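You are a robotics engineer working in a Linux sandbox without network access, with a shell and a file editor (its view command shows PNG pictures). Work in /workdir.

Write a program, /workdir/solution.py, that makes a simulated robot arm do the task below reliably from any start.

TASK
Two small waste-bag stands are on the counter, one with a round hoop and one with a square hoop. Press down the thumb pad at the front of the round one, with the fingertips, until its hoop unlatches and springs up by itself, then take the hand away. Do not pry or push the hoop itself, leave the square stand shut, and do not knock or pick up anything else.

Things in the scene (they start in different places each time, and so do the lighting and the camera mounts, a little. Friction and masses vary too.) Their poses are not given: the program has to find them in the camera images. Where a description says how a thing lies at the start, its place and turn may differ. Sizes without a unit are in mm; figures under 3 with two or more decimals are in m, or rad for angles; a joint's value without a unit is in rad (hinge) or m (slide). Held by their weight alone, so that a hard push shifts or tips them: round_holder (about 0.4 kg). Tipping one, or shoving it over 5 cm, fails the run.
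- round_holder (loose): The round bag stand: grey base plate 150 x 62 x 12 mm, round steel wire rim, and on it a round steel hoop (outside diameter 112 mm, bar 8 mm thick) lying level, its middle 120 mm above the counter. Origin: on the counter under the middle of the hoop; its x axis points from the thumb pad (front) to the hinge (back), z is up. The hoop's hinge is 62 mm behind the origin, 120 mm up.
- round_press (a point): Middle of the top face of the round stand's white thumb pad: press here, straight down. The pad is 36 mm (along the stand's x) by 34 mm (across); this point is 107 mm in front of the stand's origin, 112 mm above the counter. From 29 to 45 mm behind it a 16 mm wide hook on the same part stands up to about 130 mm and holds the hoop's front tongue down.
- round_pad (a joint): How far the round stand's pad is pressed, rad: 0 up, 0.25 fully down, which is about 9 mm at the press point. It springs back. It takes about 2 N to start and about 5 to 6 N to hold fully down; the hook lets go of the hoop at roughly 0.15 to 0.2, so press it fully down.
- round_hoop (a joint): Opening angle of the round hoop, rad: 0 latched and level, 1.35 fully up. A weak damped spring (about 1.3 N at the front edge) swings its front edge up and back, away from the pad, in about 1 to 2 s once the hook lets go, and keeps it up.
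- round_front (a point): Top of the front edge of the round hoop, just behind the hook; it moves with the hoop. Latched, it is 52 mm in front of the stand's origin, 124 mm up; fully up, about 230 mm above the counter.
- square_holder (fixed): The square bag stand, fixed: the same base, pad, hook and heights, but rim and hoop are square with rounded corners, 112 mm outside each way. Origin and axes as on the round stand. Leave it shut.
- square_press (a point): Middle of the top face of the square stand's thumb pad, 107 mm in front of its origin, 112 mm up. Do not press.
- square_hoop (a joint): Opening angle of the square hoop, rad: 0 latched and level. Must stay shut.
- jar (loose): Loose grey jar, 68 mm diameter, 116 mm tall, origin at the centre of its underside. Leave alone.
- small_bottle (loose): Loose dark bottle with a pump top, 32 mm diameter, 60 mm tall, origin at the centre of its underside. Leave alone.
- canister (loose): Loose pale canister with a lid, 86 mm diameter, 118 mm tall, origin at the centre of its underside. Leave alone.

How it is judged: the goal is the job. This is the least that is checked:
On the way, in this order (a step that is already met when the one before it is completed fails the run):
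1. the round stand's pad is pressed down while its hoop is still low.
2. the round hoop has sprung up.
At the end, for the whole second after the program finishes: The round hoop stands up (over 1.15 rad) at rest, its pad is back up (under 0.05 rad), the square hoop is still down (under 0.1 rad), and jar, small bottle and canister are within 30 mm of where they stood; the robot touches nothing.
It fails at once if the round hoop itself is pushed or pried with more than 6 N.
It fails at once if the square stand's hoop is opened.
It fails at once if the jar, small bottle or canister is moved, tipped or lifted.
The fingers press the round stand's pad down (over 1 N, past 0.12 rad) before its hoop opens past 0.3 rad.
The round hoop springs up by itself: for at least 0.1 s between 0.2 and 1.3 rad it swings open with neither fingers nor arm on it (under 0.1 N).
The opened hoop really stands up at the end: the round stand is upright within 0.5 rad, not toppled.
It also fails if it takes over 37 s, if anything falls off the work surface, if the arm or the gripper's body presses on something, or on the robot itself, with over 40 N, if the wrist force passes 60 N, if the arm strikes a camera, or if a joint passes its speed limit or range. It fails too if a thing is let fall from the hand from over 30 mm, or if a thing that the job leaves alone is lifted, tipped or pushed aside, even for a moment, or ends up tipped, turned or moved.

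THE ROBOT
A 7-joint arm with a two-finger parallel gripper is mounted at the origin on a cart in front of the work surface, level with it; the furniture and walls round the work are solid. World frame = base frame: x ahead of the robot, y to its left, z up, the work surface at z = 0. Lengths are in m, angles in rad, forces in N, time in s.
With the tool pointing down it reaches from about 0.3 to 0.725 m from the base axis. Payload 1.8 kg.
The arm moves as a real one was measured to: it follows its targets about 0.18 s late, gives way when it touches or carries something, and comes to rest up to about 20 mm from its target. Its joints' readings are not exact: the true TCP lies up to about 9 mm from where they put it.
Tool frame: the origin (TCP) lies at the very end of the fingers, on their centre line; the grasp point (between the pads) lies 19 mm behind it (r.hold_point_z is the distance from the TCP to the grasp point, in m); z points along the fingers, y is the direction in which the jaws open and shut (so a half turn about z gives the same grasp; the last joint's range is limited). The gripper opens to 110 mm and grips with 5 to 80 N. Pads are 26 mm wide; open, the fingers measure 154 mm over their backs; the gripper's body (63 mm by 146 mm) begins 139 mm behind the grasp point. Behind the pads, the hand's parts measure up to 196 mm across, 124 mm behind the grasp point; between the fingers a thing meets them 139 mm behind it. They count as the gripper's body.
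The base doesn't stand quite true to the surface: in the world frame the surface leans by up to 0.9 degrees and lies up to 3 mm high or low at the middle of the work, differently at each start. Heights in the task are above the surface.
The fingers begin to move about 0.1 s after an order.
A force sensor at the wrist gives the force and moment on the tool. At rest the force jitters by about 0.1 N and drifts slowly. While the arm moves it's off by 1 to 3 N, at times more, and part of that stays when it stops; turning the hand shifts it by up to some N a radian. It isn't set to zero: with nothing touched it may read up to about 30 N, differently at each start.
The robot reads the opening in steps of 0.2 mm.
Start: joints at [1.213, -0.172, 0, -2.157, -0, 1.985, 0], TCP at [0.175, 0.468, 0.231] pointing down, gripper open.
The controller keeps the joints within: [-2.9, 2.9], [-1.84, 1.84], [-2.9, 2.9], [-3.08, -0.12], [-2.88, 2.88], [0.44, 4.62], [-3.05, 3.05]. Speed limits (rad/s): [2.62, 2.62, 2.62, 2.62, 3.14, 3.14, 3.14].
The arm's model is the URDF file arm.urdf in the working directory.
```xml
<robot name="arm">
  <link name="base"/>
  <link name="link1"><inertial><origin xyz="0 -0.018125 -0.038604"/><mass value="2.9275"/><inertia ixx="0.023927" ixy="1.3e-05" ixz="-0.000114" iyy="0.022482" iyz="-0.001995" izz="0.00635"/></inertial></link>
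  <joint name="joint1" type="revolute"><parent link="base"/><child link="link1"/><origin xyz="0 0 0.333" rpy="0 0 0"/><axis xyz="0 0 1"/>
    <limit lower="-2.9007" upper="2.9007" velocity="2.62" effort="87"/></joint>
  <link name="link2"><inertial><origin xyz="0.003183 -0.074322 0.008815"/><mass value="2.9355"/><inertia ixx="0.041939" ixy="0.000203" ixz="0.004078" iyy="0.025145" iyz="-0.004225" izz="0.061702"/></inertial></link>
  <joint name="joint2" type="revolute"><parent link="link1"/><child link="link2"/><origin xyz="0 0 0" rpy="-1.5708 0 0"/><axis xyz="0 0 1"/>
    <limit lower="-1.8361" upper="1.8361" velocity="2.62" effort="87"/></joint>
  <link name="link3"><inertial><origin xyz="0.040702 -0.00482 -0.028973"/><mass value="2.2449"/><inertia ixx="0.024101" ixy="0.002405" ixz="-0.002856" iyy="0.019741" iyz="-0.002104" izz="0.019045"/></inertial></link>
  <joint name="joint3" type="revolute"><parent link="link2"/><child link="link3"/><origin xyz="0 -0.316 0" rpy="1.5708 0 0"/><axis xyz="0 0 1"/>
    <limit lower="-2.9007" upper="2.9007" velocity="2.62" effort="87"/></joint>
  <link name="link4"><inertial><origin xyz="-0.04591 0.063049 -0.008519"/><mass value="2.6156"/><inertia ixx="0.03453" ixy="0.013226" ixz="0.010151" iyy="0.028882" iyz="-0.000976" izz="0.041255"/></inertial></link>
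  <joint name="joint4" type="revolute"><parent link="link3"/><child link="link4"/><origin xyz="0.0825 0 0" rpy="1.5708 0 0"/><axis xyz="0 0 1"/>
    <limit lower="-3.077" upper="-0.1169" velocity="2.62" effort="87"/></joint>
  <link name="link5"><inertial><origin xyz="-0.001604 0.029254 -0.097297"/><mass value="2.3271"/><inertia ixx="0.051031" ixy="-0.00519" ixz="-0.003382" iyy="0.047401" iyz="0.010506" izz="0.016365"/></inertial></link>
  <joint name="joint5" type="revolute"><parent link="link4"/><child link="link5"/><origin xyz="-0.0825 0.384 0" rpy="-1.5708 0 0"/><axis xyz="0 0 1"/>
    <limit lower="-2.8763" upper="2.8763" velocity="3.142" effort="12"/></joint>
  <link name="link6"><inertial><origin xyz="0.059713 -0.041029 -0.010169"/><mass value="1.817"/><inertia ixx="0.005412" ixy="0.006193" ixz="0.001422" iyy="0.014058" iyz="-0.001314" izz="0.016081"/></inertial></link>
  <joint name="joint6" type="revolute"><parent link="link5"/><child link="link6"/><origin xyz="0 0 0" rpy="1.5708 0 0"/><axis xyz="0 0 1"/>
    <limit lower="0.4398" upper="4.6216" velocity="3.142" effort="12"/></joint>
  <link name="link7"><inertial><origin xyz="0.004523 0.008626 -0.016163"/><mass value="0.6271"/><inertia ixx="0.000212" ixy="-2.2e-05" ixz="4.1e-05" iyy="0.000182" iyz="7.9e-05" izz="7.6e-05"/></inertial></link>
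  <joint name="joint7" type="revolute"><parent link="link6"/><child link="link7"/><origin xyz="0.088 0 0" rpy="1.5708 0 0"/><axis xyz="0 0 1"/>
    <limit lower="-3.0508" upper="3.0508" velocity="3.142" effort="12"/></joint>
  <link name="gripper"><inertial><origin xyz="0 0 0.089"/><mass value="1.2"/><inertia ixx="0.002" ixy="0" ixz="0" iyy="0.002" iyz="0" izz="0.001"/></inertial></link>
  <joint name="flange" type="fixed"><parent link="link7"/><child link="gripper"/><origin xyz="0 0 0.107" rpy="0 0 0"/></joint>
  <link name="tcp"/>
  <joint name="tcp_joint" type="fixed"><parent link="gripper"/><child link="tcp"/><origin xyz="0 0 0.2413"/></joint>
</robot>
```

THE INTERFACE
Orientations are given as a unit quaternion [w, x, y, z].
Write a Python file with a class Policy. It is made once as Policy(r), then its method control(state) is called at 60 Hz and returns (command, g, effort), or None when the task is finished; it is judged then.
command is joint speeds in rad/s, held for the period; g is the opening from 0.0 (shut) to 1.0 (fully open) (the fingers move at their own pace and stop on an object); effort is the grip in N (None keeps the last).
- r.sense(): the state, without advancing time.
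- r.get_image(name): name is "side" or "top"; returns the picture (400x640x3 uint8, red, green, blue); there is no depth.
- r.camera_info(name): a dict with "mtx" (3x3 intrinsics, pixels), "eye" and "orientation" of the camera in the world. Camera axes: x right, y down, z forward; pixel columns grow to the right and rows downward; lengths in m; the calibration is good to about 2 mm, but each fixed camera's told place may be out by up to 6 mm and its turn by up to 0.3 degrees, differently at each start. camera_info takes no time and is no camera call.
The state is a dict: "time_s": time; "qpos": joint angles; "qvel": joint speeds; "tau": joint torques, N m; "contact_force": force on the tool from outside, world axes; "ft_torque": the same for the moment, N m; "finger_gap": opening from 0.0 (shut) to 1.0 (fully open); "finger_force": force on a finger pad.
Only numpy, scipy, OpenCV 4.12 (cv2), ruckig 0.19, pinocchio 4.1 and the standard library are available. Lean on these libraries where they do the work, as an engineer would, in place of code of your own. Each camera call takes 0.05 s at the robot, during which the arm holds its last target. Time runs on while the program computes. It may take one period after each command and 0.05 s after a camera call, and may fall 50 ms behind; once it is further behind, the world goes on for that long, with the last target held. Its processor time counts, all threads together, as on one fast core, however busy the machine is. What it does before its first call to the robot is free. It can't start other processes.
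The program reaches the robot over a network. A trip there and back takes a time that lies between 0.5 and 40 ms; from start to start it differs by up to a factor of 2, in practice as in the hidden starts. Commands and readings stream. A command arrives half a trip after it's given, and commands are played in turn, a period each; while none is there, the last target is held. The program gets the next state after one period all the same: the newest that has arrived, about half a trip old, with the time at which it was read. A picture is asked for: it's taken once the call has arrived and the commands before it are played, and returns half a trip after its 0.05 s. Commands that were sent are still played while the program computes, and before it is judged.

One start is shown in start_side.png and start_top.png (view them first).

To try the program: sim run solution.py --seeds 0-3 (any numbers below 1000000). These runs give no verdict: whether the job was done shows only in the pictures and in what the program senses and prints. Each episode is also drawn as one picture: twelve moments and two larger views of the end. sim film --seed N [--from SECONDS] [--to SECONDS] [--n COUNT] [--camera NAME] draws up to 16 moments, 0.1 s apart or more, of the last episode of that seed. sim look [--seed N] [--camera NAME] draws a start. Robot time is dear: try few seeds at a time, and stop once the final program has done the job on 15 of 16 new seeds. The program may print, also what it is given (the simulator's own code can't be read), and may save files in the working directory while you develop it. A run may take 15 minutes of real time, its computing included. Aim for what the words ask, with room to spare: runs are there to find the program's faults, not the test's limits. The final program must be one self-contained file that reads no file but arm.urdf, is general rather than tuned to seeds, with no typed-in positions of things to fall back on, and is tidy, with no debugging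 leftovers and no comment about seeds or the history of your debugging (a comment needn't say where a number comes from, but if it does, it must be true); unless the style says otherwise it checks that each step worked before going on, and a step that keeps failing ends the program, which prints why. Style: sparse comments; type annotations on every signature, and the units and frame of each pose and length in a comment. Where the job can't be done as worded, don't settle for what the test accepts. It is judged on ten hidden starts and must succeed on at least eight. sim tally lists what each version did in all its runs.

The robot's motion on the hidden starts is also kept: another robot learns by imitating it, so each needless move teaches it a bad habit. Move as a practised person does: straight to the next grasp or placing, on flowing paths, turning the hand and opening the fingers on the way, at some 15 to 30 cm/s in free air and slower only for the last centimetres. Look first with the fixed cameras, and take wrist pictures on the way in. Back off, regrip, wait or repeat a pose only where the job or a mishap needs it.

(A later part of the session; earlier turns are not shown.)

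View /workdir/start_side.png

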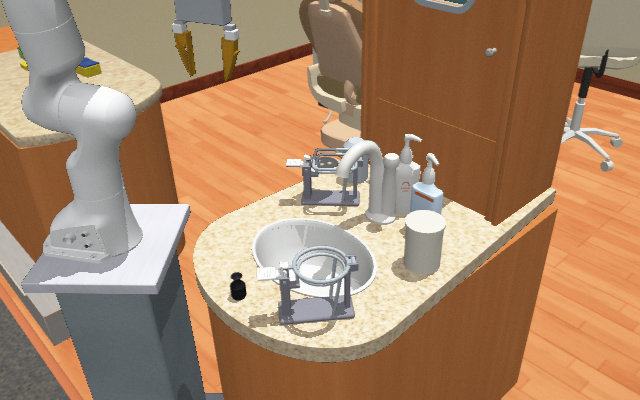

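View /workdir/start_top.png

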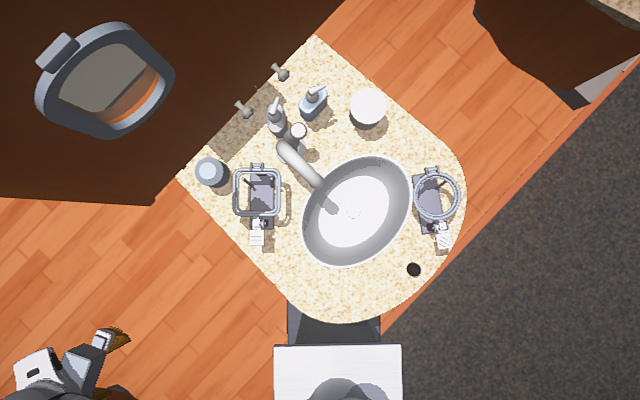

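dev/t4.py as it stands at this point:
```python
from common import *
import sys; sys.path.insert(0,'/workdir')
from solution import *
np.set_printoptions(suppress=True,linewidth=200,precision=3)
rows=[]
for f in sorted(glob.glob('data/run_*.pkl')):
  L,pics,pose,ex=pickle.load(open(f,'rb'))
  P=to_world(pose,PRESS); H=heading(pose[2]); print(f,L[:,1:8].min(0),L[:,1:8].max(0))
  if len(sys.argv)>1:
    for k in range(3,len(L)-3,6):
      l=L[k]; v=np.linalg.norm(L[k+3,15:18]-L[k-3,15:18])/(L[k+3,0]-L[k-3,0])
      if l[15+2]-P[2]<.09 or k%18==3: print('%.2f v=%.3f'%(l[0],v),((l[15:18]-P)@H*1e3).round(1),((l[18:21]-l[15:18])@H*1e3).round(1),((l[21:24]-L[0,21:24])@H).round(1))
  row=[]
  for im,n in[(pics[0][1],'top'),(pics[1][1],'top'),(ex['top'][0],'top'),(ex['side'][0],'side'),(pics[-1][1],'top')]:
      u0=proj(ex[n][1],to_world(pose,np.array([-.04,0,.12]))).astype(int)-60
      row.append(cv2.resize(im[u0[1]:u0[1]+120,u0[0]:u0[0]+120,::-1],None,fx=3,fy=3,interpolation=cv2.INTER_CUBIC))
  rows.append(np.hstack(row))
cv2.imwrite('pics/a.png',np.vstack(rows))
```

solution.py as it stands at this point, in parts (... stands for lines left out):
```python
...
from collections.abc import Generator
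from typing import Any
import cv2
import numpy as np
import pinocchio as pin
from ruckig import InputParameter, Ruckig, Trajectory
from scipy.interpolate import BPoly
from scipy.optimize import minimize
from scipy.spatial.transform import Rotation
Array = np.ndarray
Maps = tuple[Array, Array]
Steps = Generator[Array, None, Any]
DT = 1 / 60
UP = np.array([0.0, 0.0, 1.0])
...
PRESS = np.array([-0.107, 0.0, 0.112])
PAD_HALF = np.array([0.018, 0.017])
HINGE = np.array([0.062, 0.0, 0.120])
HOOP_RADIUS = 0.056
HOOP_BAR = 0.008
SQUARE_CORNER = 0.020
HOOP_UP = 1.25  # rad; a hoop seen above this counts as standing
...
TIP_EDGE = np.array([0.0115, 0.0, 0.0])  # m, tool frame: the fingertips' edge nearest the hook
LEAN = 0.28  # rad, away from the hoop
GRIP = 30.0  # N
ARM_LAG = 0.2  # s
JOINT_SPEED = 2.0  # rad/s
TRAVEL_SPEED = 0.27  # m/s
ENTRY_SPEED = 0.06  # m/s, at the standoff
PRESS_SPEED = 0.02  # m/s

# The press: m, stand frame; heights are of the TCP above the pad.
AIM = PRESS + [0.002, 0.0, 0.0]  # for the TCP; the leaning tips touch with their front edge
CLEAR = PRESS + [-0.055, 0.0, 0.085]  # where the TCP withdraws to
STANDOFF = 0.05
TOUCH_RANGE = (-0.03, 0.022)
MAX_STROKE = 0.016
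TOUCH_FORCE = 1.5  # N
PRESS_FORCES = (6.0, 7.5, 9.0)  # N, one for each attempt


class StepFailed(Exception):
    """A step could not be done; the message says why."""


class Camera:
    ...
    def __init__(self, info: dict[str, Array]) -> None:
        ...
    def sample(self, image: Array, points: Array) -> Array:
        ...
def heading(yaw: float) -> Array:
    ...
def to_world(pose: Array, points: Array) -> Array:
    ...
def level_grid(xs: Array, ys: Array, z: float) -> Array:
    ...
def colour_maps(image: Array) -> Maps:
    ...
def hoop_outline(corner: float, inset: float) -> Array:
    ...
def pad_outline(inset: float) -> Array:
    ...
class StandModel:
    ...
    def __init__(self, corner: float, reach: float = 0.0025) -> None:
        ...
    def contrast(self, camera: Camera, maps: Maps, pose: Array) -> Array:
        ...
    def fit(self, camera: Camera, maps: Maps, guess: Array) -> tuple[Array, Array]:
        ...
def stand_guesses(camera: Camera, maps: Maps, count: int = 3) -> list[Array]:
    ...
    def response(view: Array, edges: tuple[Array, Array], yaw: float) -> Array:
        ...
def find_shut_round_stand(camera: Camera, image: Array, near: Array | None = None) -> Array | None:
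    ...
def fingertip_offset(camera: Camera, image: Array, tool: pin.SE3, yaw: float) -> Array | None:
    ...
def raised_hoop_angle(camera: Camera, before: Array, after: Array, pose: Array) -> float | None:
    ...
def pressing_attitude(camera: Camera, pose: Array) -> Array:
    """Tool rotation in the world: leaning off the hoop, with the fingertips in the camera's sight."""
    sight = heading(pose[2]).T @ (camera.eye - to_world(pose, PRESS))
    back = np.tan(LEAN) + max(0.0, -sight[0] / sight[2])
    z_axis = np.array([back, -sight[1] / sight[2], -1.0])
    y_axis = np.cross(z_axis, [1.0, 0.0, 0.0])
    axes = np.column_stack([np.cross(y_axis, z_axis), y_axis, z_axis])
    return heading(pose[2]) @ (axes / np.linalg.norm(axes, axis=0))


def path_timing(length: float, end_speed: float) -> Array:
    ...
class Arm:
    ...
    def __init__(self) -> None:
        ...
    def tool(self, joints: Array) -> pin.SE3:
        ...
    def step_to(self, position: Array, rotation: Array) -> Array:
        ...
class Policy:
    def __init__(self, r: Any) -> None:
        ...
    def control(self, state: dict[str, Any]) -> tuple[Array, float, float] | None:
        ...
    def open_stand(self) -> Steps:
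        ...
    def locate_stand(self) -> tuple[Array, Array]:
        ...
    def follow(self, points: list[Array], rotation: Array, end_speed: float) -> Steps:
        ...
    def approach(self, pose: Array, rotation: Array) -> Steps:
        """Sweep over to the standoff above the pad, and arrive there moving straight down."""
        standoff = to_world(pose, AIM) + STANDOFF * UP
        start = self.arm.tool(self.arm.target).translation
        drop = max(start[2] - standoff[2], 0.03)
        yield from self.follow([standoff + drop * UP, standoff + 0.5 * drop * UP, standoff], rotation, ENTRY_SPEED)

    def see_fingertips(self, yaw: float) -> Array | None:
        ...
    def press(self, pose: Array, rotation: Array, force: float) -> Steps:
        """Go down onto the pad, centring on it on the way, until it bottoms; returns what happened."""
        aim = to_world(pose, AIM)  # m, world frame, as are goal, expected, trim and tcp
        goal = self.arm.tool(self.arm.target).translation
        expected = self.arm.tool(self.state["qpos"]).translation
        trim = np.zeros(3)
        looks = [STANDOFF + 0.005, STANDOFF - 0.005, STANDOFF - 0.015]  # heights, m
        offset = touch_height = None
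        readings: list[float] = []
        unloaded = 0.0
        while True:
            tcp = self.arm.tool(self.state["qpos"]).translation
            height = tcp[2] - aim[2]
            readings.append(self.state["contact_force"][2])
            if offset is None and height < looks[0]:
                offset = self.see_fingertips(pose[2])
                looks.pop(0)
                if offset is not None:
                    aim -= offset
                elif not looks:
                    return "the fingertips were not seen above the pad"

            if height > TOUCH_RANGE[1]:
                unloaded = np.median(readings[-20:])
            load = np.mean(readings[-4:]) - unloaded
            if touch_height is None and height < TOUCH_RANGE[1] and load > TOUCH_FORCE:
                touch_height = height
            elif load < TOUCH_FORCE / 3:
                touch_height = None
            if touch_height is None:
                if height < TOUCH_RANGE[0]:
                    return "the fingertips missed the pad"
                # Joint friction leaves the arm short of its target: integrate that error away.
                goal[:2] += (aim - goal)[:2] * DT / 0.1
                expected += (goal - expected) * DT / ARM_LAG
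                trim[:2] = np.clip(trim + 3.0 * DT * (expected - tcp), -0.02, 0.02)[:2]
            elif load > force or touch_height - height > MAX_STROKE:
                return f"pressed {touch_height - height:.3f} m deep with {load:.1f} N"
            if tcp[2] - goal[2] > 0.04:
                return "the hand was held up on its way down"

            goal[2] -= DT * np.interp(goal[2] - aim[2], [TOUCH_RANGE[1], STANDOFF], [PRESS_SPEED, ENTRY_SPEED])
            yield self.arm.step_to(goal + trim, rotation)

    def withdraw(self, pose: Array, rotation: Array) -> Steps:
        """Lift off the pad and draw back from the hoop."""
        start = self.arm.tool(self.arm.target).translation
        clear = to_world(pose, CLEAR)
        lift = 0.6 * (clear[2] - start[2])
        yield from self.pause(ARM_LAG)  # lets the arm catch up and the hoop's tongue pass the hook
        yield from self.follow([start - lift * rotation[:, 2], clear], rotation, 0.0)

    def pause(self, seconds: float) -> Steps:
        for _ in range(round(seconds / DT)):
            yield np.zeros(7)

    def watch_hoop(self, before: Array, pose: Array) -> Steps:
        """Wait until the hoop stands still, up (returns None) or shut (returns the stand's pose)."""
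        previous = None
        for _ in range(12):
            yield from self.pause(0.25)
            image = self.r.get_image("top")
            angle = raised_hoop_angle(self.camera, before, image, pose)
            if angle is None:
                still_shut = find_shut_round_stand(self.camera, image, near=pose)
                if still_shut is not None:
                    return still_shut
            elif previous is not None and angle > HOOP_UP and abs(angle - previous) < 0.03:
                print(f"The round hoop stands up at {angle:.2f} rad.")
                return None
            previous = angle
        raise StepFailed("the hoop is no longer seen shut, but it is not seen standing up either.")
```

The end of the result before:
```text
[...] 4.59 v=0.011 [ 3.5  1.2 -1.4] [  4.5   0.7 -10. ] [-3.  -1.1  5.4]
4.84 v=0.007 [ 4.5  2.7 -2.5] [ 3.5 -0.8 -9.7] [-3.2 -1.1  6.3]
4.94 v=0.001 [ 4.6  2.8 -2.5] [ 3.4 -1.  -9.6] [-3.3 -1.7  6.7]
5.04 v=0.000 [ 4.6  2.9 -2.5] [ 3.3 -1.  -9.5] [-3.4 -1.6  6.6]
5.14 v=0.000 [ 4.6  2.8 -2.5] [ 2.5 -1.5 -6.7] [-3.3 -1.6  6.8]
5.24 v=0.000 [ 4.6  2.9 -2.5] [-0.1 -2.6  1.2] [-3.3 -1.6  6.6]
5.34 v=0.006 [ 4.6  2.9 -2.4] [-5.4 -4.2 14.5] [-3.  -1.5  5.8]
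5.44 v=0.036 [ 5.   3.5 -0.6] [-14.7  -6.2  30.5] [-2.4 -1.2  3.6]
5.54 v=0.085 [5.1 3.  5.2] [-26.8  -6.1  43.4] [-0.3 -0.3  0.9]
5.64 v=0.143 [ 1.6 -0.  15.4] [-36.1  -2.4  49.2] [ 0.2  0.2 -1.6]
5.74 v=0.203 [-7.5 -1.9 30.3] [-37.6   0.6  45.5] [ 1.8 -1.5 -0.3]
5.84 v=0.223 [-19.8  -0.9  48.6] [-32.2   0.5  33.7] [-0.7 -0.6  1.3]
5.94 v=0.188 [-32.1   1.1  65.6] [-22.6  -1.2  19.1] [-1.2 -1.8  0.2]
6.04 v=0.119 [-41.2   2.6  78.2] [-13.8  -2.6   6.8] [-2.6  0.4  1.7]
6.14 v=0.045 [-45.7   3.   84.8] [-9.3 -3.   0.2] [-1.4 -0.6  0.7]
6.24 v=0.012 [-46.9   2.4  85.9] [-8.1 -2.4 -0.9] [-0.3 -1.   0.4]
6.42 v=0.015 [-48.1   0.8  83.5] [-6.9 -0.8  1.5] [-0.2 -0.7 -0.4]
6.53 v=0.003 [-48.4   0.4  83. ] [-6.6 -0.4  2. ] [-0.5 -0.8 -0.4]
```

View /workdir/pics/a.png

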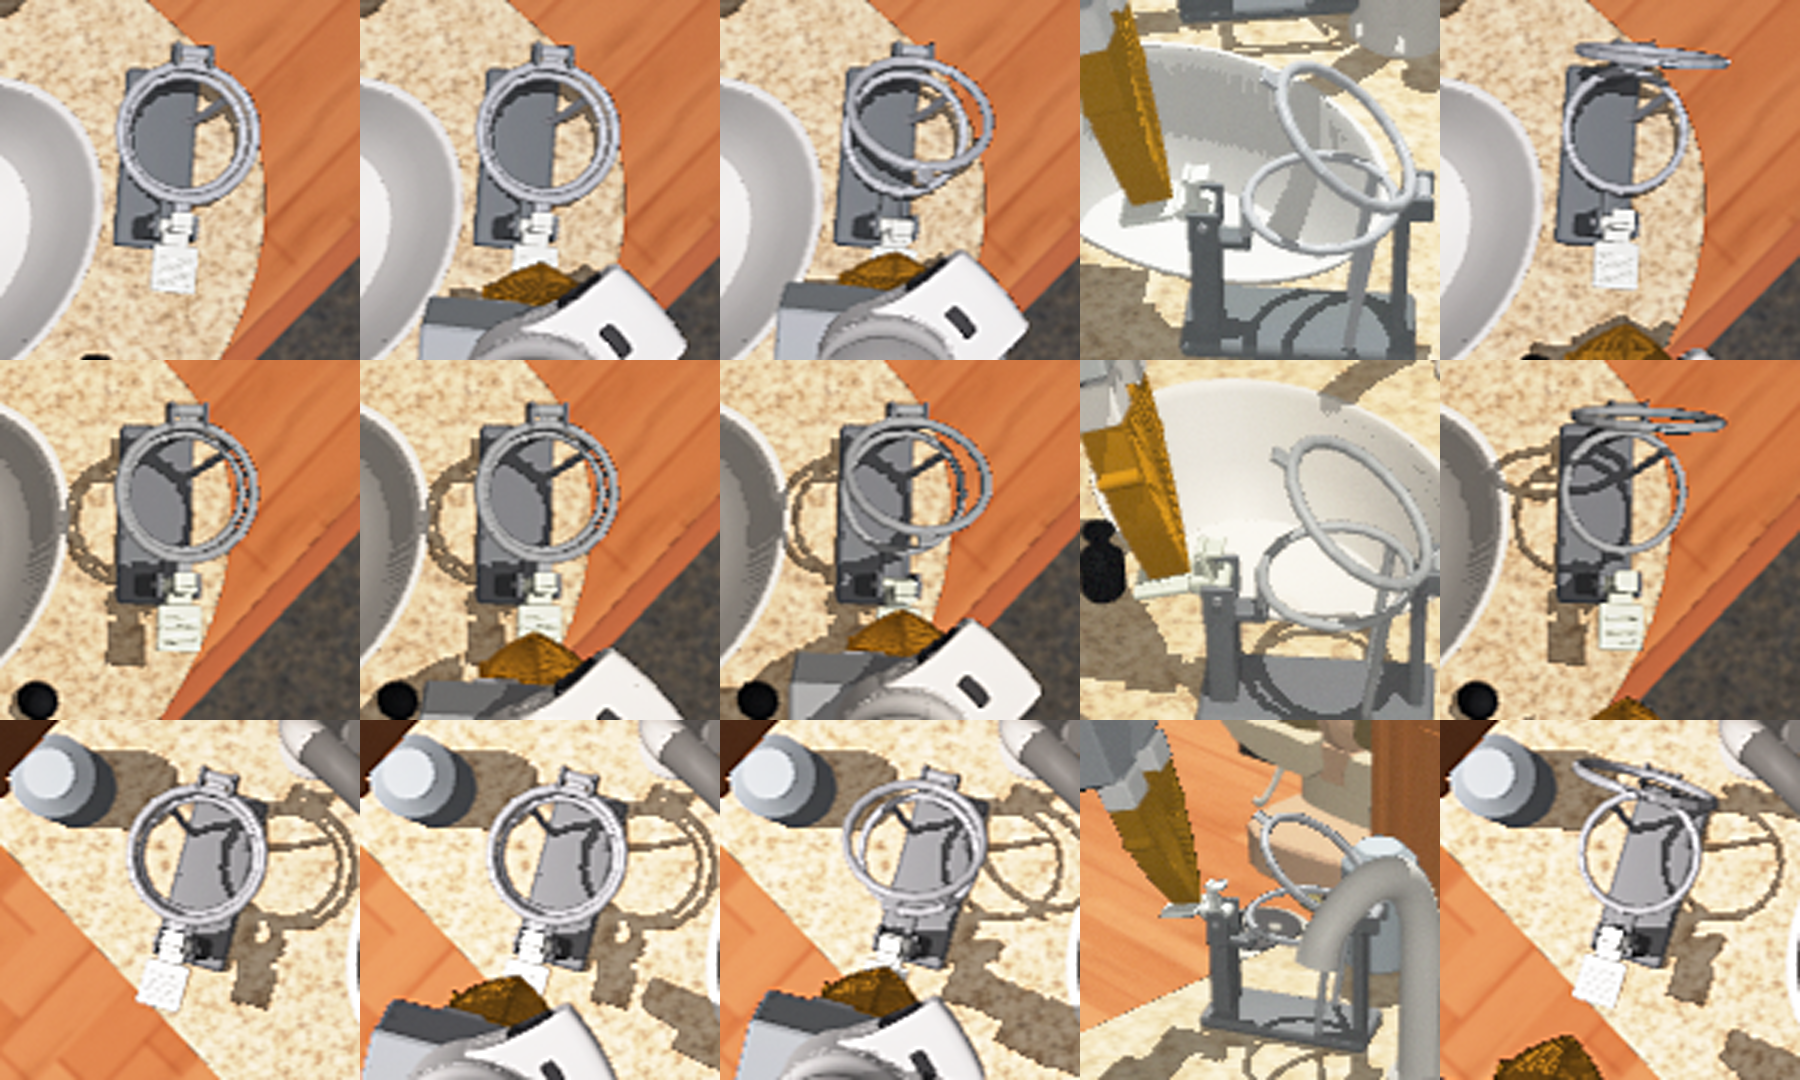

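```bash
cd /workdir; python3 - <<'E'
s=open('solution.py').read()
def rep(a,b):
    global s
    assert a in s,a
    s=s.replace(a,b)
rep("AIM = PRESS + [0.002, 0.0, 0.0]  # for the TCP; the leaning tips touch with their front edge\n","")
rep("to_world(pose, AIM)","to_world(pose, PRESS)")
rep("        yield from self.pause(ARM_LAG)  # lets the arm catch up and the hoop's tongue pass the hook\n","")
rep("""        aim = to_world(pose, PRESS)  # m, world frame, as are goal, expected, trim and tcp
""","""        aim = to_world(pose, PRESS)  # m, world frame, as are goal, expected, drift, trim and tcp
""")
rep("        trim = np.zeros(3)\n","        drift, trim = np.zeros(3), np.zeros(3)\n")
rep("""                # Joint friction leaves the arm short of its target: integrate that error away.
""","")
rep("""                trim[:2] = np.clip(trim + 3.0 * DT * (expected - tcp), -0.02, 0.02)[:2]
""","""                # Joint friction leaves the arm beside its target; a PI loop trims that away.
                error = (expected - tcp) * [1, 1, 0]
                drift = np.clip(drift + 2.0 * DT * error, -0.02, 0.02)
                trim += (drift + 0.5 * error - trim) * DT / 0.1
""")
rep("""    def pause(self, seconds: float) -> Steps:
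        for _ in range(round(seconds / DT)):
            yield np.zeros(7)

""","")
rep("            yield from self.pause(0.25)\n","            yield from np.zeros((round(0.25 / DT), 7))\n")
open('solution.py','w').write(s)
E
rm data/run_*; cat solution.py dev/wrap.txt > dev/logged.py; sed 's/PRESS_FORCES = (6.0, 7.5, 9.0)/PRESS_FORCES = (1.8, 6.0, 9.0)/' dev/logged.py > dev/weak.py
sim run dev/weak.py --seeds 5; sim run dev/logged.py --seeds 6-7;  python3 dev/t4.py v
```

View /workdir/pics/a.png

```text
seed 5: ran (12.12 s, 0.07 s of it while the program computed)
  peaks (forces smoothed over 0.04 s; joint_speed as a share of its limit): {'wrist_N': 8.12, 'joint_speed': 0.3}
  printed:
    pose [0.526 0.18  0.138]
    offset [-6.6  0.1  0. ] t 2.33
    pressed 0.000 m deep with 1.9 N 4.03
    The hoop is still shut: pressed 0.000 m deep with 1.9 N.
    pose [0.526 0.18  0.138]
    offset [-6.7  1.1  0. ] t 6.44
    pressed 0.010 m deep with 6.1 N 8.93
    The round hoop stands up at 1.38 rad.
    key 0.1795
seed 5 drawn, picture: /workdir/pics/film_14_5.png
1 run
seed 6: ran (7.73 s, 0.1 s of it while the program computed)
  peaks (forces smoothed over 0.04 s; joint_speed as a share of its limit): {'wrist_N': 7.87, 'joint_speed': 0.32}
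  printed:
    pose [0.495 0.195 0.242]
    offset [-12.1   5.2   0. ] t 2.26
    pressed 0.009 m deep with 6.1 N 4.59
    The round hoop stands up at 1.48 rad.
    key 0.1947
seed 7: ran (9.62 s, 0.09 s of it while the program computed)
  peaks (forces smoothed over 0.04 s; joint_speed as a share of its limit): {'wrist_N': 7.56, 'joint_speed': 0.27}
  printed:
    pose [ 0.576 -0.226  0.164]
    offset [-3.4  5.3  0. ] t 3.73
    pressed 0.010 m deep with 6.0 N 6.45
    The round hoop stands up at 1.38 rad.
    key -0.2257
seed 6 drawn, picture: /workdir/pics/film_16_6.png
seed 7 drawn, picture: /workdir/pics/film_16_7.png
2 run
data/run_-0.2257.pkl [-0.514 -0.892 -0.433 -2.792 -0.418  1.985 -0.742] [ 1.213 -0.13  -0.    -2.157  0.004  2.821  0.016]
0.21 v=0.000 [-175.9  749.9  117.7] [ 0.  -0.2  0. ] [-0.  0. -0.]
0.51 v=0.021 [-175.8  749.3  117.2] [  5.8 -24.7   0.5] [-0.5  0.5  0.5]
0.81 v=0.211 [-165.8  719.5  112.5] [ 12.5 -65.6   5. ] [-0.9  1.2 -0.7]
1.11 v=0.285 [-142.9  642.5  115.3] [  8.  -67.2   1.7] [ 0.3  0.6 -0.6]
1.41 v=0.271 [-125.3  561.3  116.1] [  8.9 -64.7   0.1] [ 0.3 -0.4 -2.1]
1.71 v=0.274 [-107.9  481.7  114.5] [  9.9 -63.8   0.2] [-0.1 -0.3  0.3]
2.01 v=0.273 [-93.2 400.4 113.3] [ 13.6 -61.2  -0.6] [ 2.  -1.7 -0.6]
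2.31 v=0.265 [-76.5 322.3 111.3] [ 15.4 -61.7  -1.6] [-0.   1.  -0.8]
2.61 v=0.258 [-59.7 245.5 109.4] [ 17.  -63.5  -4.3] [-0.1 -0.6  1.6]
2.91 v=0.251 [-44.4 172.4 102.7] [ 20.1 -68.7  -4.8] [-2.1 -0.1 -1.3]
3.21 v=0.268 [-27.6  93.5  96.2] [ 21.  -65.3 -13.4] [ 0.3 -2.4 -0.1]
3.41 v=0.236 [-16.2  45.1  86.8] [ 15.8 -43.5 -23.9] [-1.7 -0.9  2. ]
3.51 v=0.202 [-11.3  25.1  78.7] [ 11.3 -25.  -24.6] [-0.2 -1.3  1.2]
3.61 v=0.161 [-8.  11.1 67.6] [  8.2 -11.2 -19.6] [-0.6 -1.4 -0.7]
3.71 v=0.098 [-6.9  4.4 55.5] [  7.9  -3.8 -12.9] [ 0.5 -1.7 -0.5]
3.88 v=0.049 [-4.4  3.  42.2] [ 7.8 -6.  -4.2] [-0.7 -0.5  0.3]
3.98 v=0.030 [-2.9  3.4 38.9] [ 7.4 -9.1 -4.9] [ 0.4 -0.5  0.2]
4.08 v=0.030 [-1.3  2.6 36.7] [  6.4 -10.4  -6.3] [-0.5  0.   0. ]
4.18 v=0.039 [-0.6  0.6 34. ] [ 6.1 -9.7 -6.6] [-0.7 -1.2  0.7]
4.28 v=0.042 [-0.6 -1.7 30.5] [ 6.7 -7.9 -5.7] [-0.4 -0.8  0.1]
4.38 v=0.038 [-0.7 -3.6 26.9] [ 7.4 -6.1 -4.3] [ 0.2 -0.7  0.1]
4.48 v=0.031 [-0.4 -4.6 23.6] [ 7.7 -4.9 -3.1] [-0.  -0.6 -0.4]
4.58 v=0.025 [ 0.2 -4.8 21. ] [ 7.5 -4.7 -2.5] [-0.5 -0.2  0.2]
4.68 v=0.021 [ 1.1 -4.6 18.9] [ 6.8 -5.1 -2.3] [-0.  -0.5  0. ]
4.78 v=0.018 [ 1.8 -4.5 17.1] [ 6.  -5.5 -2.5] [-0.3 -0.   0.3]
4.88 v=0.018 [ 2.3 -4.7 15.4] [ 5.3 -5.5 -2.8] [-0.5 -0.6  0.4]
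4.98 v=0.019 [ 2.5 -5.2 13.6] [ 5.  -5.  -3.1] [-0.  -0.3  1. ]
5.08 v=0.019 [ 2.6 -5.9 11.9] [ 4.8 -4.3 -3.4] [-0.5 -0.1  0.8]
5.18 v=0.019 [ 2.8 -6.4 10.1] [ 4.6 -3.5 -3.6] [-0.2 -1.1  0.3]
5.28 v=0.018 [ 3.  -6.8  8.3] [ 4.2 -2.8 -3.8] [-0.9 -0.8  0.2]
5.38 v=0.018 [ 3.4 -6.9  6.5] [ 3.6 -2.4 -4. ] [-0.3 -0.8  0. ]
5.48 v=0.015 [ 3.8 -7.   4.8] [ 2.8 -2.  -4.2] [-0.7 -0.2  0.9]
5.58 v=0.008 [ 4.  -7.3  3.7] [ 2.4 -1.7 -5.2] [-1.2  0.3  1.6]
5.68 v=0.010 [ 4.  -7.3  2.9] [ 2.5 -1.6 -6.4] [-1.3 -0.3  2. ]
5.78 v=0.012 [ 3.7 -7.3  1.8] [ 2.8 -1.6 -7.3] [-1.9  0.1  3.1]
5.88 v=0.014 [ 3.4 -7.3  0.5] [ 3.1 -1.7 -7.9] [-1.6  0.2  3.2]
5.98 v=0.014 [ 3.3 -7.5 -0.9] [ 3.1 -1.5 -8.6] [-2.1 -0.3  3.6]
6.08 v=0.014 [ 3.5 -7.8 -2.3] [ 3.  -1.1 -9.2] [-2.  -0.2  3.7]
6.18 v=0.012 [ 3.8 -8.2 -3.5] [  2.7  -0.7 -10. ] [-2.1  0.4  4. ]
6.28 v=0.011 [ 4.1 -8.6 -4.5] [  2.4  -0.4 -10.9] [-2.6  0.1  5.3]
6.38 v=0.010 [ 4.6 -9.  -5.3] [  1.9   0.1 -12.1] [-2.5  0.3  5.8]
6.63 v=0.008 [  6.1 -10.4  -6. ] [  0.3   1.5 -12.4] [-2.4  0.2  8.4]
6.73 v=0.001 [  6.3 -10.6  -6. ] [ -0.5   2.1 -10.4] [-2.6  0.3  7.6]
6.83 v=0.000 [  6.4 -10.7  -6. ] [-2.7  3.5 -3.4] [-2.4  0.4  7.4]
6.93 v=0.004 [  6.4 -10.7  -5.9] [-7.2  5.7  9.1] [-2.3  0.4  7.3]
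7.03 v=0.028 [  6.7 -11.   -4.7] [-15.3   8.6  25.3] [-2.4  1.   4.4]
7.13 v=0.073 [  6.7 -11.2   0. ] [-26.2  10.7  40.2] [ 0.1 -0.6  1.3]
7.23 v=0.135 [ 3.  -9.8  9.4] [-34.8  10.3  48.9] [-0.6 -0.7  0.4]
7.33 v=0.200 [-5.8 -8.2 23.8] [-36.9   8.7  48. ] [ 1.5  0.1 -1.5]
7.43 v=0.230 [-16.8  -7.9  43. ] [-33.7   8.1  37.3] [-0.9 -1.7 -0.3]
7.53 v=0.206 [-28.5  -8.   62.1] [-25.7   8.   22.1] [-0.9 -0.2  1.6]
7.63 v=0.144 [-39.   -7.7  76.5] [-16.    7.7   8.5] [0.3 0.3 0.8]
7.73 v=0.071 [-46.2  -6.8  84.4] [-8.8  6.8  0.6] [-0.2 -0.6  0.8]
7.83 v=0.025 [-49.5  -5.3  86.4] [-5.5  5.3 -1.4] [-0.4 -0.3  0.2]
8.01 v=0.021 [-51.7  -3.3  83.6] [-3.3  3.3  1.4] [-0.7 -0.7  0.4]
8.11 v=0.005 [-52.1  -2.9  82.8] [-2.9  2.9  2.2] [-0.3 -0.6 -0.1]
data/run_0.1795.pkl [ 0.353 -0.774 -0.205 -2.855 -0.097  1.985 -0.   ] [ 1.213 -0.169  0.02  -2.157  0.113  2.738  0.338]
0.18 v=0.000 [-200.8  334.   117.7] [ 0.1 -0.2  0. ] [ 0. -0.  0.]
0.48 v=0.029 [-200.2  333.1  117.1] [ 12.7 -21.1   0.6] [-1.1  1.1 -0. ]
0.78 v=0.216 [-179.7  307.4  113. ] [ 29.5 -57.5   3.9] [-0.9  1.7 -1.5]
1.08 v=0.289 [-134.3  238.4  114.1] [ 25.5 -57.4   0.4] [-2.   1.   1.1]
1.38 v=0.266 [-94.9 166.2 111.8] [ 27.6 -54.2  -2.5] [ 1.4 -1.9  0.4]
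1.68 v=0.267 [-56.2  96.7 104.7] [ 29.9 -52.8  -7.5] [0.8 0.9 0. ]
1.98 v=0.230 [-19.2  29.9  91. ] [ 18.6 -28.8 -26.1] [ 0.2 -1.5  2.2]
2.08 v=0.190 [-10.4  12.5  82.8] [ 10.4 -12.5 -27.4] [ 3.  -1.4  2.4]
2.18 v=0.146 [-5.4  1.4 71.3] [  5.5  -1.5 -22.3] [ 0.9 -2.3  0.5]
2.28 v=0.113 [-4.  -2.9 59.3] [  4.4   4.  -15.8] [ 0.2 -0.9 -0.2]
2.46 v=0.070 [-4.  -2.  44.6] [ 8.4  3.5 -5.9] [-0.4 -1.2  0.4]
2.56 v=0.033 [-3.7 -0.5 40.4] [11.7  1.6 -5.8] [ 0.2 -1.  -0.3]
2.66 v=0.036 [-1.5  0.5 38.1] [11.6 -0.1 -7.2] [ 0.6 -0.4  0.5]
2.76 v=0.042 [ 1.   0.4 35.2] [ 9.9 -0.5 -7.3] [ 0.5 -0.7  0.1]
2.86 v=0.044 [ 3.  -0.6 31.4] [ 8.2  0.4 -6.2] [-0.1 -0.3  0. ]
2.96 v=0.038 [ 4.5 -1.6 27.7] [ 6.8  1.7 -4.8] [ 1.1 -1.1  0.3]
3.06 v=0.029 [ 5.4 -2.  24.5] [ 5.8  2.4 -3.7] [ 0.5 -1.1  0. ]
3.16 v=0.022 [ 6.  -1.7 22.1] [ 5.1  2.4 -3.2] [ 0.3 -1.5  0.6]
3.26 v=0.018 [ 6.5 -1.1 20.3] [ 4.5  1.8 -3.4] [-0.1 -0.6  0.9]
3.36 v=0.016 [ 6.9 -0.5 18.8] [ 3.9  1.  -3.9] [ 0.4 -0.3  0.4]
3.46 v=0.017 [ 7.3 -0.2 17.3] [ 3.2  0.4 -4.4] [-0.4 -0.6 -0.1]
3.56 v=0.019 [ 7.4 -0.3 15.5] [ 2.8  0.3 -4.6] [ 0.6 -0.9  0.2]
3.66 v=0.021 [ 7.3 -0.6 13.4] [ 2.8  0.5 -4.6] [ 0.3 -0.4 -0.3]
3.76 v=0.021 [ 7.  -0.9 11.4] [ 3.   0.8 -4.5] [ 0.3 -1.   0. ]
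3.86 v=0.020 [ 6.7 -1.   9.3] [ 3.2  1.  -4.5] [ 0.7 -1.  -0. ]
3.96 v=0.015 [ 6.7 -1.   7.5] [ 3.3  0.9 -4.6] [ 0.1 -0.8  1.3]
4.21 v=0.011 [ 6.4 -0.8  4.6] [ 3.6  0.7 -2.6] [-0.7 -1.1  2.5]
4.31 v=0.003 [ 6.2 -0.8  4. ] [ 3.1  0.5 -0. ] [-1.2 -1.1  2.6]
4.41 v=0.001 [ 6.2 -0.8  3.9] [ 0.8 -0.2  7. ] [-0.9 -1.   2.6]
4.51 v=0.005 [ 6.3 -0.9  4. ] [-4.6 -1.2 19.1] [-1.1 -0.5  2.4]
4.61 v=0.037 [ 7.1 -0.9  5.7] [-14.9  -1.8  33.5] [ 0.1 -0.3  0.6]
4.71 v=0.084 [ 6.2 -1.4 11.2] [-27.1  -1.4  44.5] [ 1.1  0.1 -1.1]
4.81 v=0.154 [ 0.2 -2.1 21.4] [-34.9   0.1  47.8] [-0.2 -0.3 -2.4]
4.91 v=0.207 [-9.  -1.8 37.4] [-36.8   0.8  40.8] [ 0.9  1.3 -2.4]
5.01 v=0.212 [-19.7  -0.5  56.2] [-32.8   0.2  27.1] [ 0.1  0.3 -0.7]
5.11 v=0.168 [-30.8   0.9  72.1] [-24.   -1.   12.8] [1.2 1.3 1.2]
5.21 v=0.103 [-40.3   1.4  82. ] [-14.7  -1.5   3. ] [-0.  -1.1  2.1]
5.31 v=0.046 [-46.2   1.2  85.9] [-8.8 -1.2 -0.9] [ 0.3 -0.9  0.3]
5.41 v=0.023 [-49.2   0.6  85.8] [-5.8 -0.6 -0.8] [ 0.5 -0.4 -0.1]
5.59 v=0.008 [-51.4   0.1  83.1] [-3.2 -0.1  1.9] [ 0.9 -0.8 -0.4]
5.69 v=0.000 [-51.6   0.   82.9] [ 0.5 -0.1  2.1] [ 0.5 -1.   0. ]
5.79 v=0.000 [-51.6   0.   82.9] [ 9.6 -0.   1.7] [ 0.7 -1.   0.1]
5.89 v=0.006 [-51.6  -0.   82.6] [24.   0.   0.3] [ 0.1 -0.9  0.3]
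5.99 v=0.046 [-50.   -0.3  82.2] [38.2  0.3 -4.5] [-0.7 -1.   0.6]
6.09 v=0.113 [-41.8  -0.1  82.7] [ 39.9   0.1 -16.1] [-0.5 -0.6  0.6]
6.19 v=0.142 [-28.7   0.4  81.3] [ 28.6  -0.4 -24.7] [-0.2 -1.8  0.9]
6.29 v=0.144 [-16.4   0.7  73.7] [ 16.4  -0.7 -23.7] [-0.5  0.1  0.5]
6.39 v=0.137 [-9.8  0.3 61. ] [ 10.3  -0.3 -16.6] [ 0.9 -0.2 -0.5]
6.57 v=0.082 [-6.5 -0.2 43.1] [10.7 -0.7 -3.6] [ 1.  -1.2 -0.7]
6.67 v=0.032 [-5.5 -0.3 38.6] [13.2 -1.3 -3.4] [ 1.3 -0.4  0.3]
6.77 v=0.032 [-3.4 -0.6 36.7] [13.3 -1.4 -5.1] [-0.5 -0.9  0.2]
6.87 v=0.037 [-0.8 -1.3 34.4] [12.  -0.8 -6. ] [ 0.6  0.2 -0.5]
6.97 v=0.040 [ 1.2 -2.1 31.2] [10.7  0.  -5.6] [ 0.6 -0.3 -0.5]
7.07 v=0.038 [ 2.7 -2.5 27.5] [ 9.6  0.7 -4.3] [ 0.1 -0.9  0.2]
7.17 v=0.032 [ 3.7 -2.4 24.1] [ 8.9  0.8 -3. ] [-0.4 -0.4  0.3]
7.27 v=0.025 [ 4.4 -2.3 21.4] [ 8.4  0.8 -2.2] [ 0.6 -1.3  0.4]
7.37 v=0.020 [ 5.1 -2.2 19.3] [ 7.9  0.7 -2.1] [ 0.6 -0.6  0.2]
7.47 v=0.017 [ 5.7 -2.1 17.5] [ 7.3  0.5 -2.3] [ 0.6 -0.9  0.2]
7.57 v=0.016 [ 6.2 -2.  16. ] [ 6.6  0.4 -2.8] [ 0.3 -0.7  0.2]
7.67 v=0.017 [ 6.8 -1.9 14.5] [ 5.9  0.2 -3.3] [-0.1 -0.5 -0. ]
7.77 v=0.017 [ 7.3 -1.8 12.9] [ 5.1  0.1 -3.7] [ 0.6 -0.5  0.2]
7.87 v=0.017 [ 7.7 -1.7 11.2] [ 4.3 -0.1 -4. ] [ 0.3 -1.  -0.1]
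7.97 v=0.017 [ 8.1 -1.7  9.6] [ 3.4 -0.2 -4.4] [ 0.8 -0.3  0.2]
8.07 v=0.017 [ 8.4 -1.7  7.8] [ 2.7 -0.3 -4.6] [ 0.7 -0.6  0.8]
8.17 v=0.012 [ 8.4 -1.7  6.4] [ 2.4 -0.3 -5.2] [-0.8 -0.4  2.3]
8.27 v=0.010 [ 8.1 -1.7  5.4] [ 2.8 -0.3 -6.2] [-0.5  0.1  2.2]
8.37 v=0.012 [ 7.8 -1.8  4.3] [ 3.  -0.2 -7.1] [-0.6 -0.1  2.8]
8.47 v=0.015 [ 7.6 -1.9  3. ] [ 3.3 -0.1 -7.8] [-0.7  0.2  3.1]
8.57 v=0.016 [ 7.3 -2.   1.4] [ 3.5  0.  -8.2] [-0.7  0.4  3.2]
8.67 v=0.016 [ 7.2 -2.1 -0.2] [ 3.6  0.1 -8.6] [-1.  -0.2  3.9]
8.77 v=0.014 [ 7.3 -2.2 -1.7] [ 3.5  0.3 -9.1] [-1.4 -0.4  4.6]
8.87 v=0.011 [ 7.6 -2.3 -2.9] [ 3.2  0.3 -9.9] [-2.1 -0.9  5.7]
9.12 v=0.009 [ 9.9 -2.1 -3.5] [  1.    0.1 -10.2] [-3.  -0.5  8.2]
9.22 v=0.001 [10.2 -2.1 -3.5] [-0.  -0.1 -8.2] [-2.8 -0.7  7.6]
9.32 v=0.000 [10.3 -2.1 -3.5] [-2.3 -0.9 -1.2] [-2.6 -0.7  7.7]
9.42 v=0.004 [10.3 -2.1 -3.5] [-7.  -1.9 11.1] [-2.5 -0.7  7.5]
9.52 v=0.025 [10.8 -2.  -2.3] [-15.8  -2.9  27. ] [-1.4 -1.2  3.9]
9.62 v=0.075 [10.4 -2.1  2.3] [-27.2  -2.6  41.3] [ 2.3 -0.9  2. ]
9.72 v=0.143 [ 5.  -2.4 11.5] [-35.2  -1.2  49. ] [ 2.8 -0.7 -0.8]
9.82 v=0.203 [-5.5 -1.7 25.7] [-36.5  -0.4  47.4] [-0.1 -1.2 -0.7]
9.92 v=0.230 [-16.6   0.6  44.8] [-33.6  -1.4  35.9] [0.9 0.8 0.2]
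10.02 v=0.201 [-27.6   3.1  63.9] [-26.6  -3.3  20.4] [ 0.1 -0.5  2.3]
10.12 v=0.137 [-37.6   4.5  77.8] [-17.4  -4.5   7.2] [ 0.4 -0.   1.7]
10.22 v=0.069 [-44.8   4.6  85. ] [-10.2  -4.6   0. ] [ 0.2 -0.4  1. ]
10.32 v=0.027 [-48.6   4.   86.7] [-6.4 -4.  -1.7] [-0.1 -0.3  0.6]
10.50 v=0.020 [-51.6   3.2  83.8] [-3.4 -3.2  1.2] [ 0.4  0.1 -0. ]
10.60 v=0.003 [-52.1   3.1  83.1] [-2.9 -3.1  1.9] [ 0.3 -0.4 -0. ]
data/run_0.1947.pkl [ 0.352 -0.882 -0.226 -2.91  -0.075  1.985 -0.024] [ 1.213 -0.169  0.012 -2.157  0.177  2.707  0.252]
0.21 v=0.000 [-138.5  342.   117.7] [ 0.1 -0.2 -0. ] [-0.   0.   0.1]
0.51 v=0.033 [-138.   340.7  116.9] [  9.3 -22.8   0.7] [-0.8  0.5  0.4]
0.81 v=0.219 [-120.6  310.8  112.9] [ 19.2 -60.3   3.9] [-1.2  0.8  0.4]
1.11 v=0.290 [-86.3 234.8 114.2] [ 15.3 -59.3  -0.2] [ 1.4 -0.1 -0. ]
1.41 v=0.268 [-58.8 156.8 111.1] [ 18.  -56.   -3.5] [-0.6 -0.1 -0.2]
1.71 v=0.268 [-31.5  81.5 102.4] [ 20.1 -53.4 -11. ] [-2.   0.4  0.4]
2.01 v=0.195 [-7.4 14.8 82.9] [  7.3 -14.7 -26.2] [ 1.2 -2.2 -0.3]
2.11 v=0.146 [-4.3  2.4 71.7] [  4.3  -2.4 -21.7] [ 0.5 -2.1 -0.2]
2.21 v=0.111 [-4.  -2.6 60. ] [  4.4   3.5 -15.7] [ 0.2 -1.1 -1.9]
2.38 v=0.071 [-4.5 -1.4 46. ] [11.5 -1.2 -6.5] [-0.3 -0.4 -0.7]
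2.48 v=0.038 [-3.9 -0.2 41.6] [16.3 -6.  -6.4] [-0.2 -0.3  0.3]
2.58 v=0.055 [-0.4 -1.1 38.8] [15.6 -7.3 -7.2] [ 1.  -0.9  1.5]
2.67 v=0.065 [ 3.1 -4.4 34.8] [13.2 -4.7 -6.5] [ 0.6 -0.3  0.3]
2.77 v=0.056 [ 5.9 -8.  30.5] [10.8 -0.6 -4.9] [ 0.3 -1.9  0.8]
2.88 v=0.040 [ 7.8 -9.9 26.6] [ 9.   2.3 -3.3] [ 0.4 -1.3  0. ]
2.98 v=0.030 [ 8.7 -9.8 23.3] [ 8.   3.  -2.1] [ 0.1 -1.3  0.1]
3.08 v=0.025 [ 9.2 -8.5 20.9] [ 7.5  1.8 -1.7] [ 0.8 -0.6  0.5]
3.17 v=0.019 [ 9.7 -7.2 19.2] [ 7.1  0.1 -2. ] [ 0.7 -0.4  0.8]
3.27 v=0.015 [10.1 -6.6 17.7] [ 6.6 -1.1 -2.5] [ 0.2 -1.1  0.5]
3.38 v=0.016 [10.7 -6.8 16.2] [ 6.  -1.3 -3. ] [ 0.3 -0.9  0.5]
3.48 v=0.018 [11.2 -7.4 14.7] [ 5.2 -0.8 -3.5] [ 0.3 -0.7  0.6]
3.58 v=0.017 [11.7 -8.  13.1] [ 4.3 -0.1 -3.9] [ 0.4 -1.4  0.4]
3.67 v=0.017 [12.1 -8.2 11.5] [ 3.4  0.3 -4.4] [ 0.1 -0.7 -0.4]
3.77 v=0.012 [12.4 -8.1 10. ] [ 2.7  0.3 -4.8] [-0.9 -1.3  2.4]
3.88 v=0.010 [12.4 -7.9  9. ] [ 2.7  0.1 -5.8] [-1.  -1.4  2.4]
3.98 v=0.012 [12.1 -7.8  8. ] [ 3.   0.  -6.8] [-0.9 -1.   2.7]
4.08 v=0.013 [11.9 -7.7  6.7] [ 3.2 -0.1 -7.5] [-1.5 -1.3  3.5]
4.17 v=0.014 [11.9 -7.4  5.4] [ 3.2 -0.4 -8.2] [-1.1 -1.   3.7]
4.28 v=0.014 [12.2 -7.   4.1] [ 3.  -0.8 -8.9] [-1.2 -0.9  4.4]
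4.38 v=0.013 [12.6 -6.8  2.8] [ 2.6 -1.  -9.6] [-1.1 -0.7  4.7]
4.47 v=0.012 [13.1 -6.5  1.7] [  2.   -1.3 -10.5] [-1.8 -1.5  5. ]
4.58 v=0.011 [13.8 -6.3  0.8] [  1.3  -1.5 -11.6] [-2.1 -1.6  6.4]
4.81 v=0.005 [16.2 -5.9  0.4] [ -1.2  -2.  -10.6] [-2.2 -1.3  7.7]
4.91 v=0.001 [16.4 -5.8  0.4] [-2.7 -2.6 -6.3] [-2.4 -1.2  7.5]
5.01 v=0.002 [16.4 -5.9  0.5] [-6.3 -3.5  3.4] [-2.5 -0.6  7.4]
5.11 v=0.016 [16.7 -6.2  0.9] [-13.4  -4.   17.8] [-1.2 -0.6  4.6]
5.21 v=0.052 [16.7 -6.8  3.8] [-24.4  -2.9  33.1] [ 1.1 -0.3  2.2]
5.31 v=0.119 [12.5 -7.5 10.9] [-34.2  -0.3  43.8] [ 2.  -0.6 -0.9]
5.41 v=0.186 [ 1.9 -6.9 22.2] [-37.4   1.9  46.5] [ 2.3 -1.7 -1.4]
5.51 v=0.228 [-9.9 -4.1 39.5] [-36.3   1.7  38.6] [ 2.2 -1.8  2.3]
5.61 v=0.220 [-21.8   0.2  58.9] [-30.8  -0.9  24.3] [ 0.4 -0.7  2. ]
5.71 v=0.165 [-33.2   3.9  74.5] [-21.7  -3.9  10.4] [ 0.2 -0.2  1.9]
5.81 v=0.094 [-42.2   5.5  83.6] [-12.8  -5.5   1.4] [-1.3 -0.4  2.4]
5.91 v=0.038 [-47.5   5.4  86.9] [-7.5 -5.4 -1.9] [-0.3 -0.5  0.9]
6.01 v=0.023 [-50.    4.9  86.3] [-5.  -4.9 -1.3] [-0.1 -0.6  0.4]
6.17 v=0.009 [-52.    4.6  83.8] [-3.  -4.6  1.2] [ 0.5 -0.7  0.1]
6.28 v=0.001 [-52.2   4.6  83.5] [-2.8 -4.6  1.5] [ 0.6 -0.7  0.6]
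```

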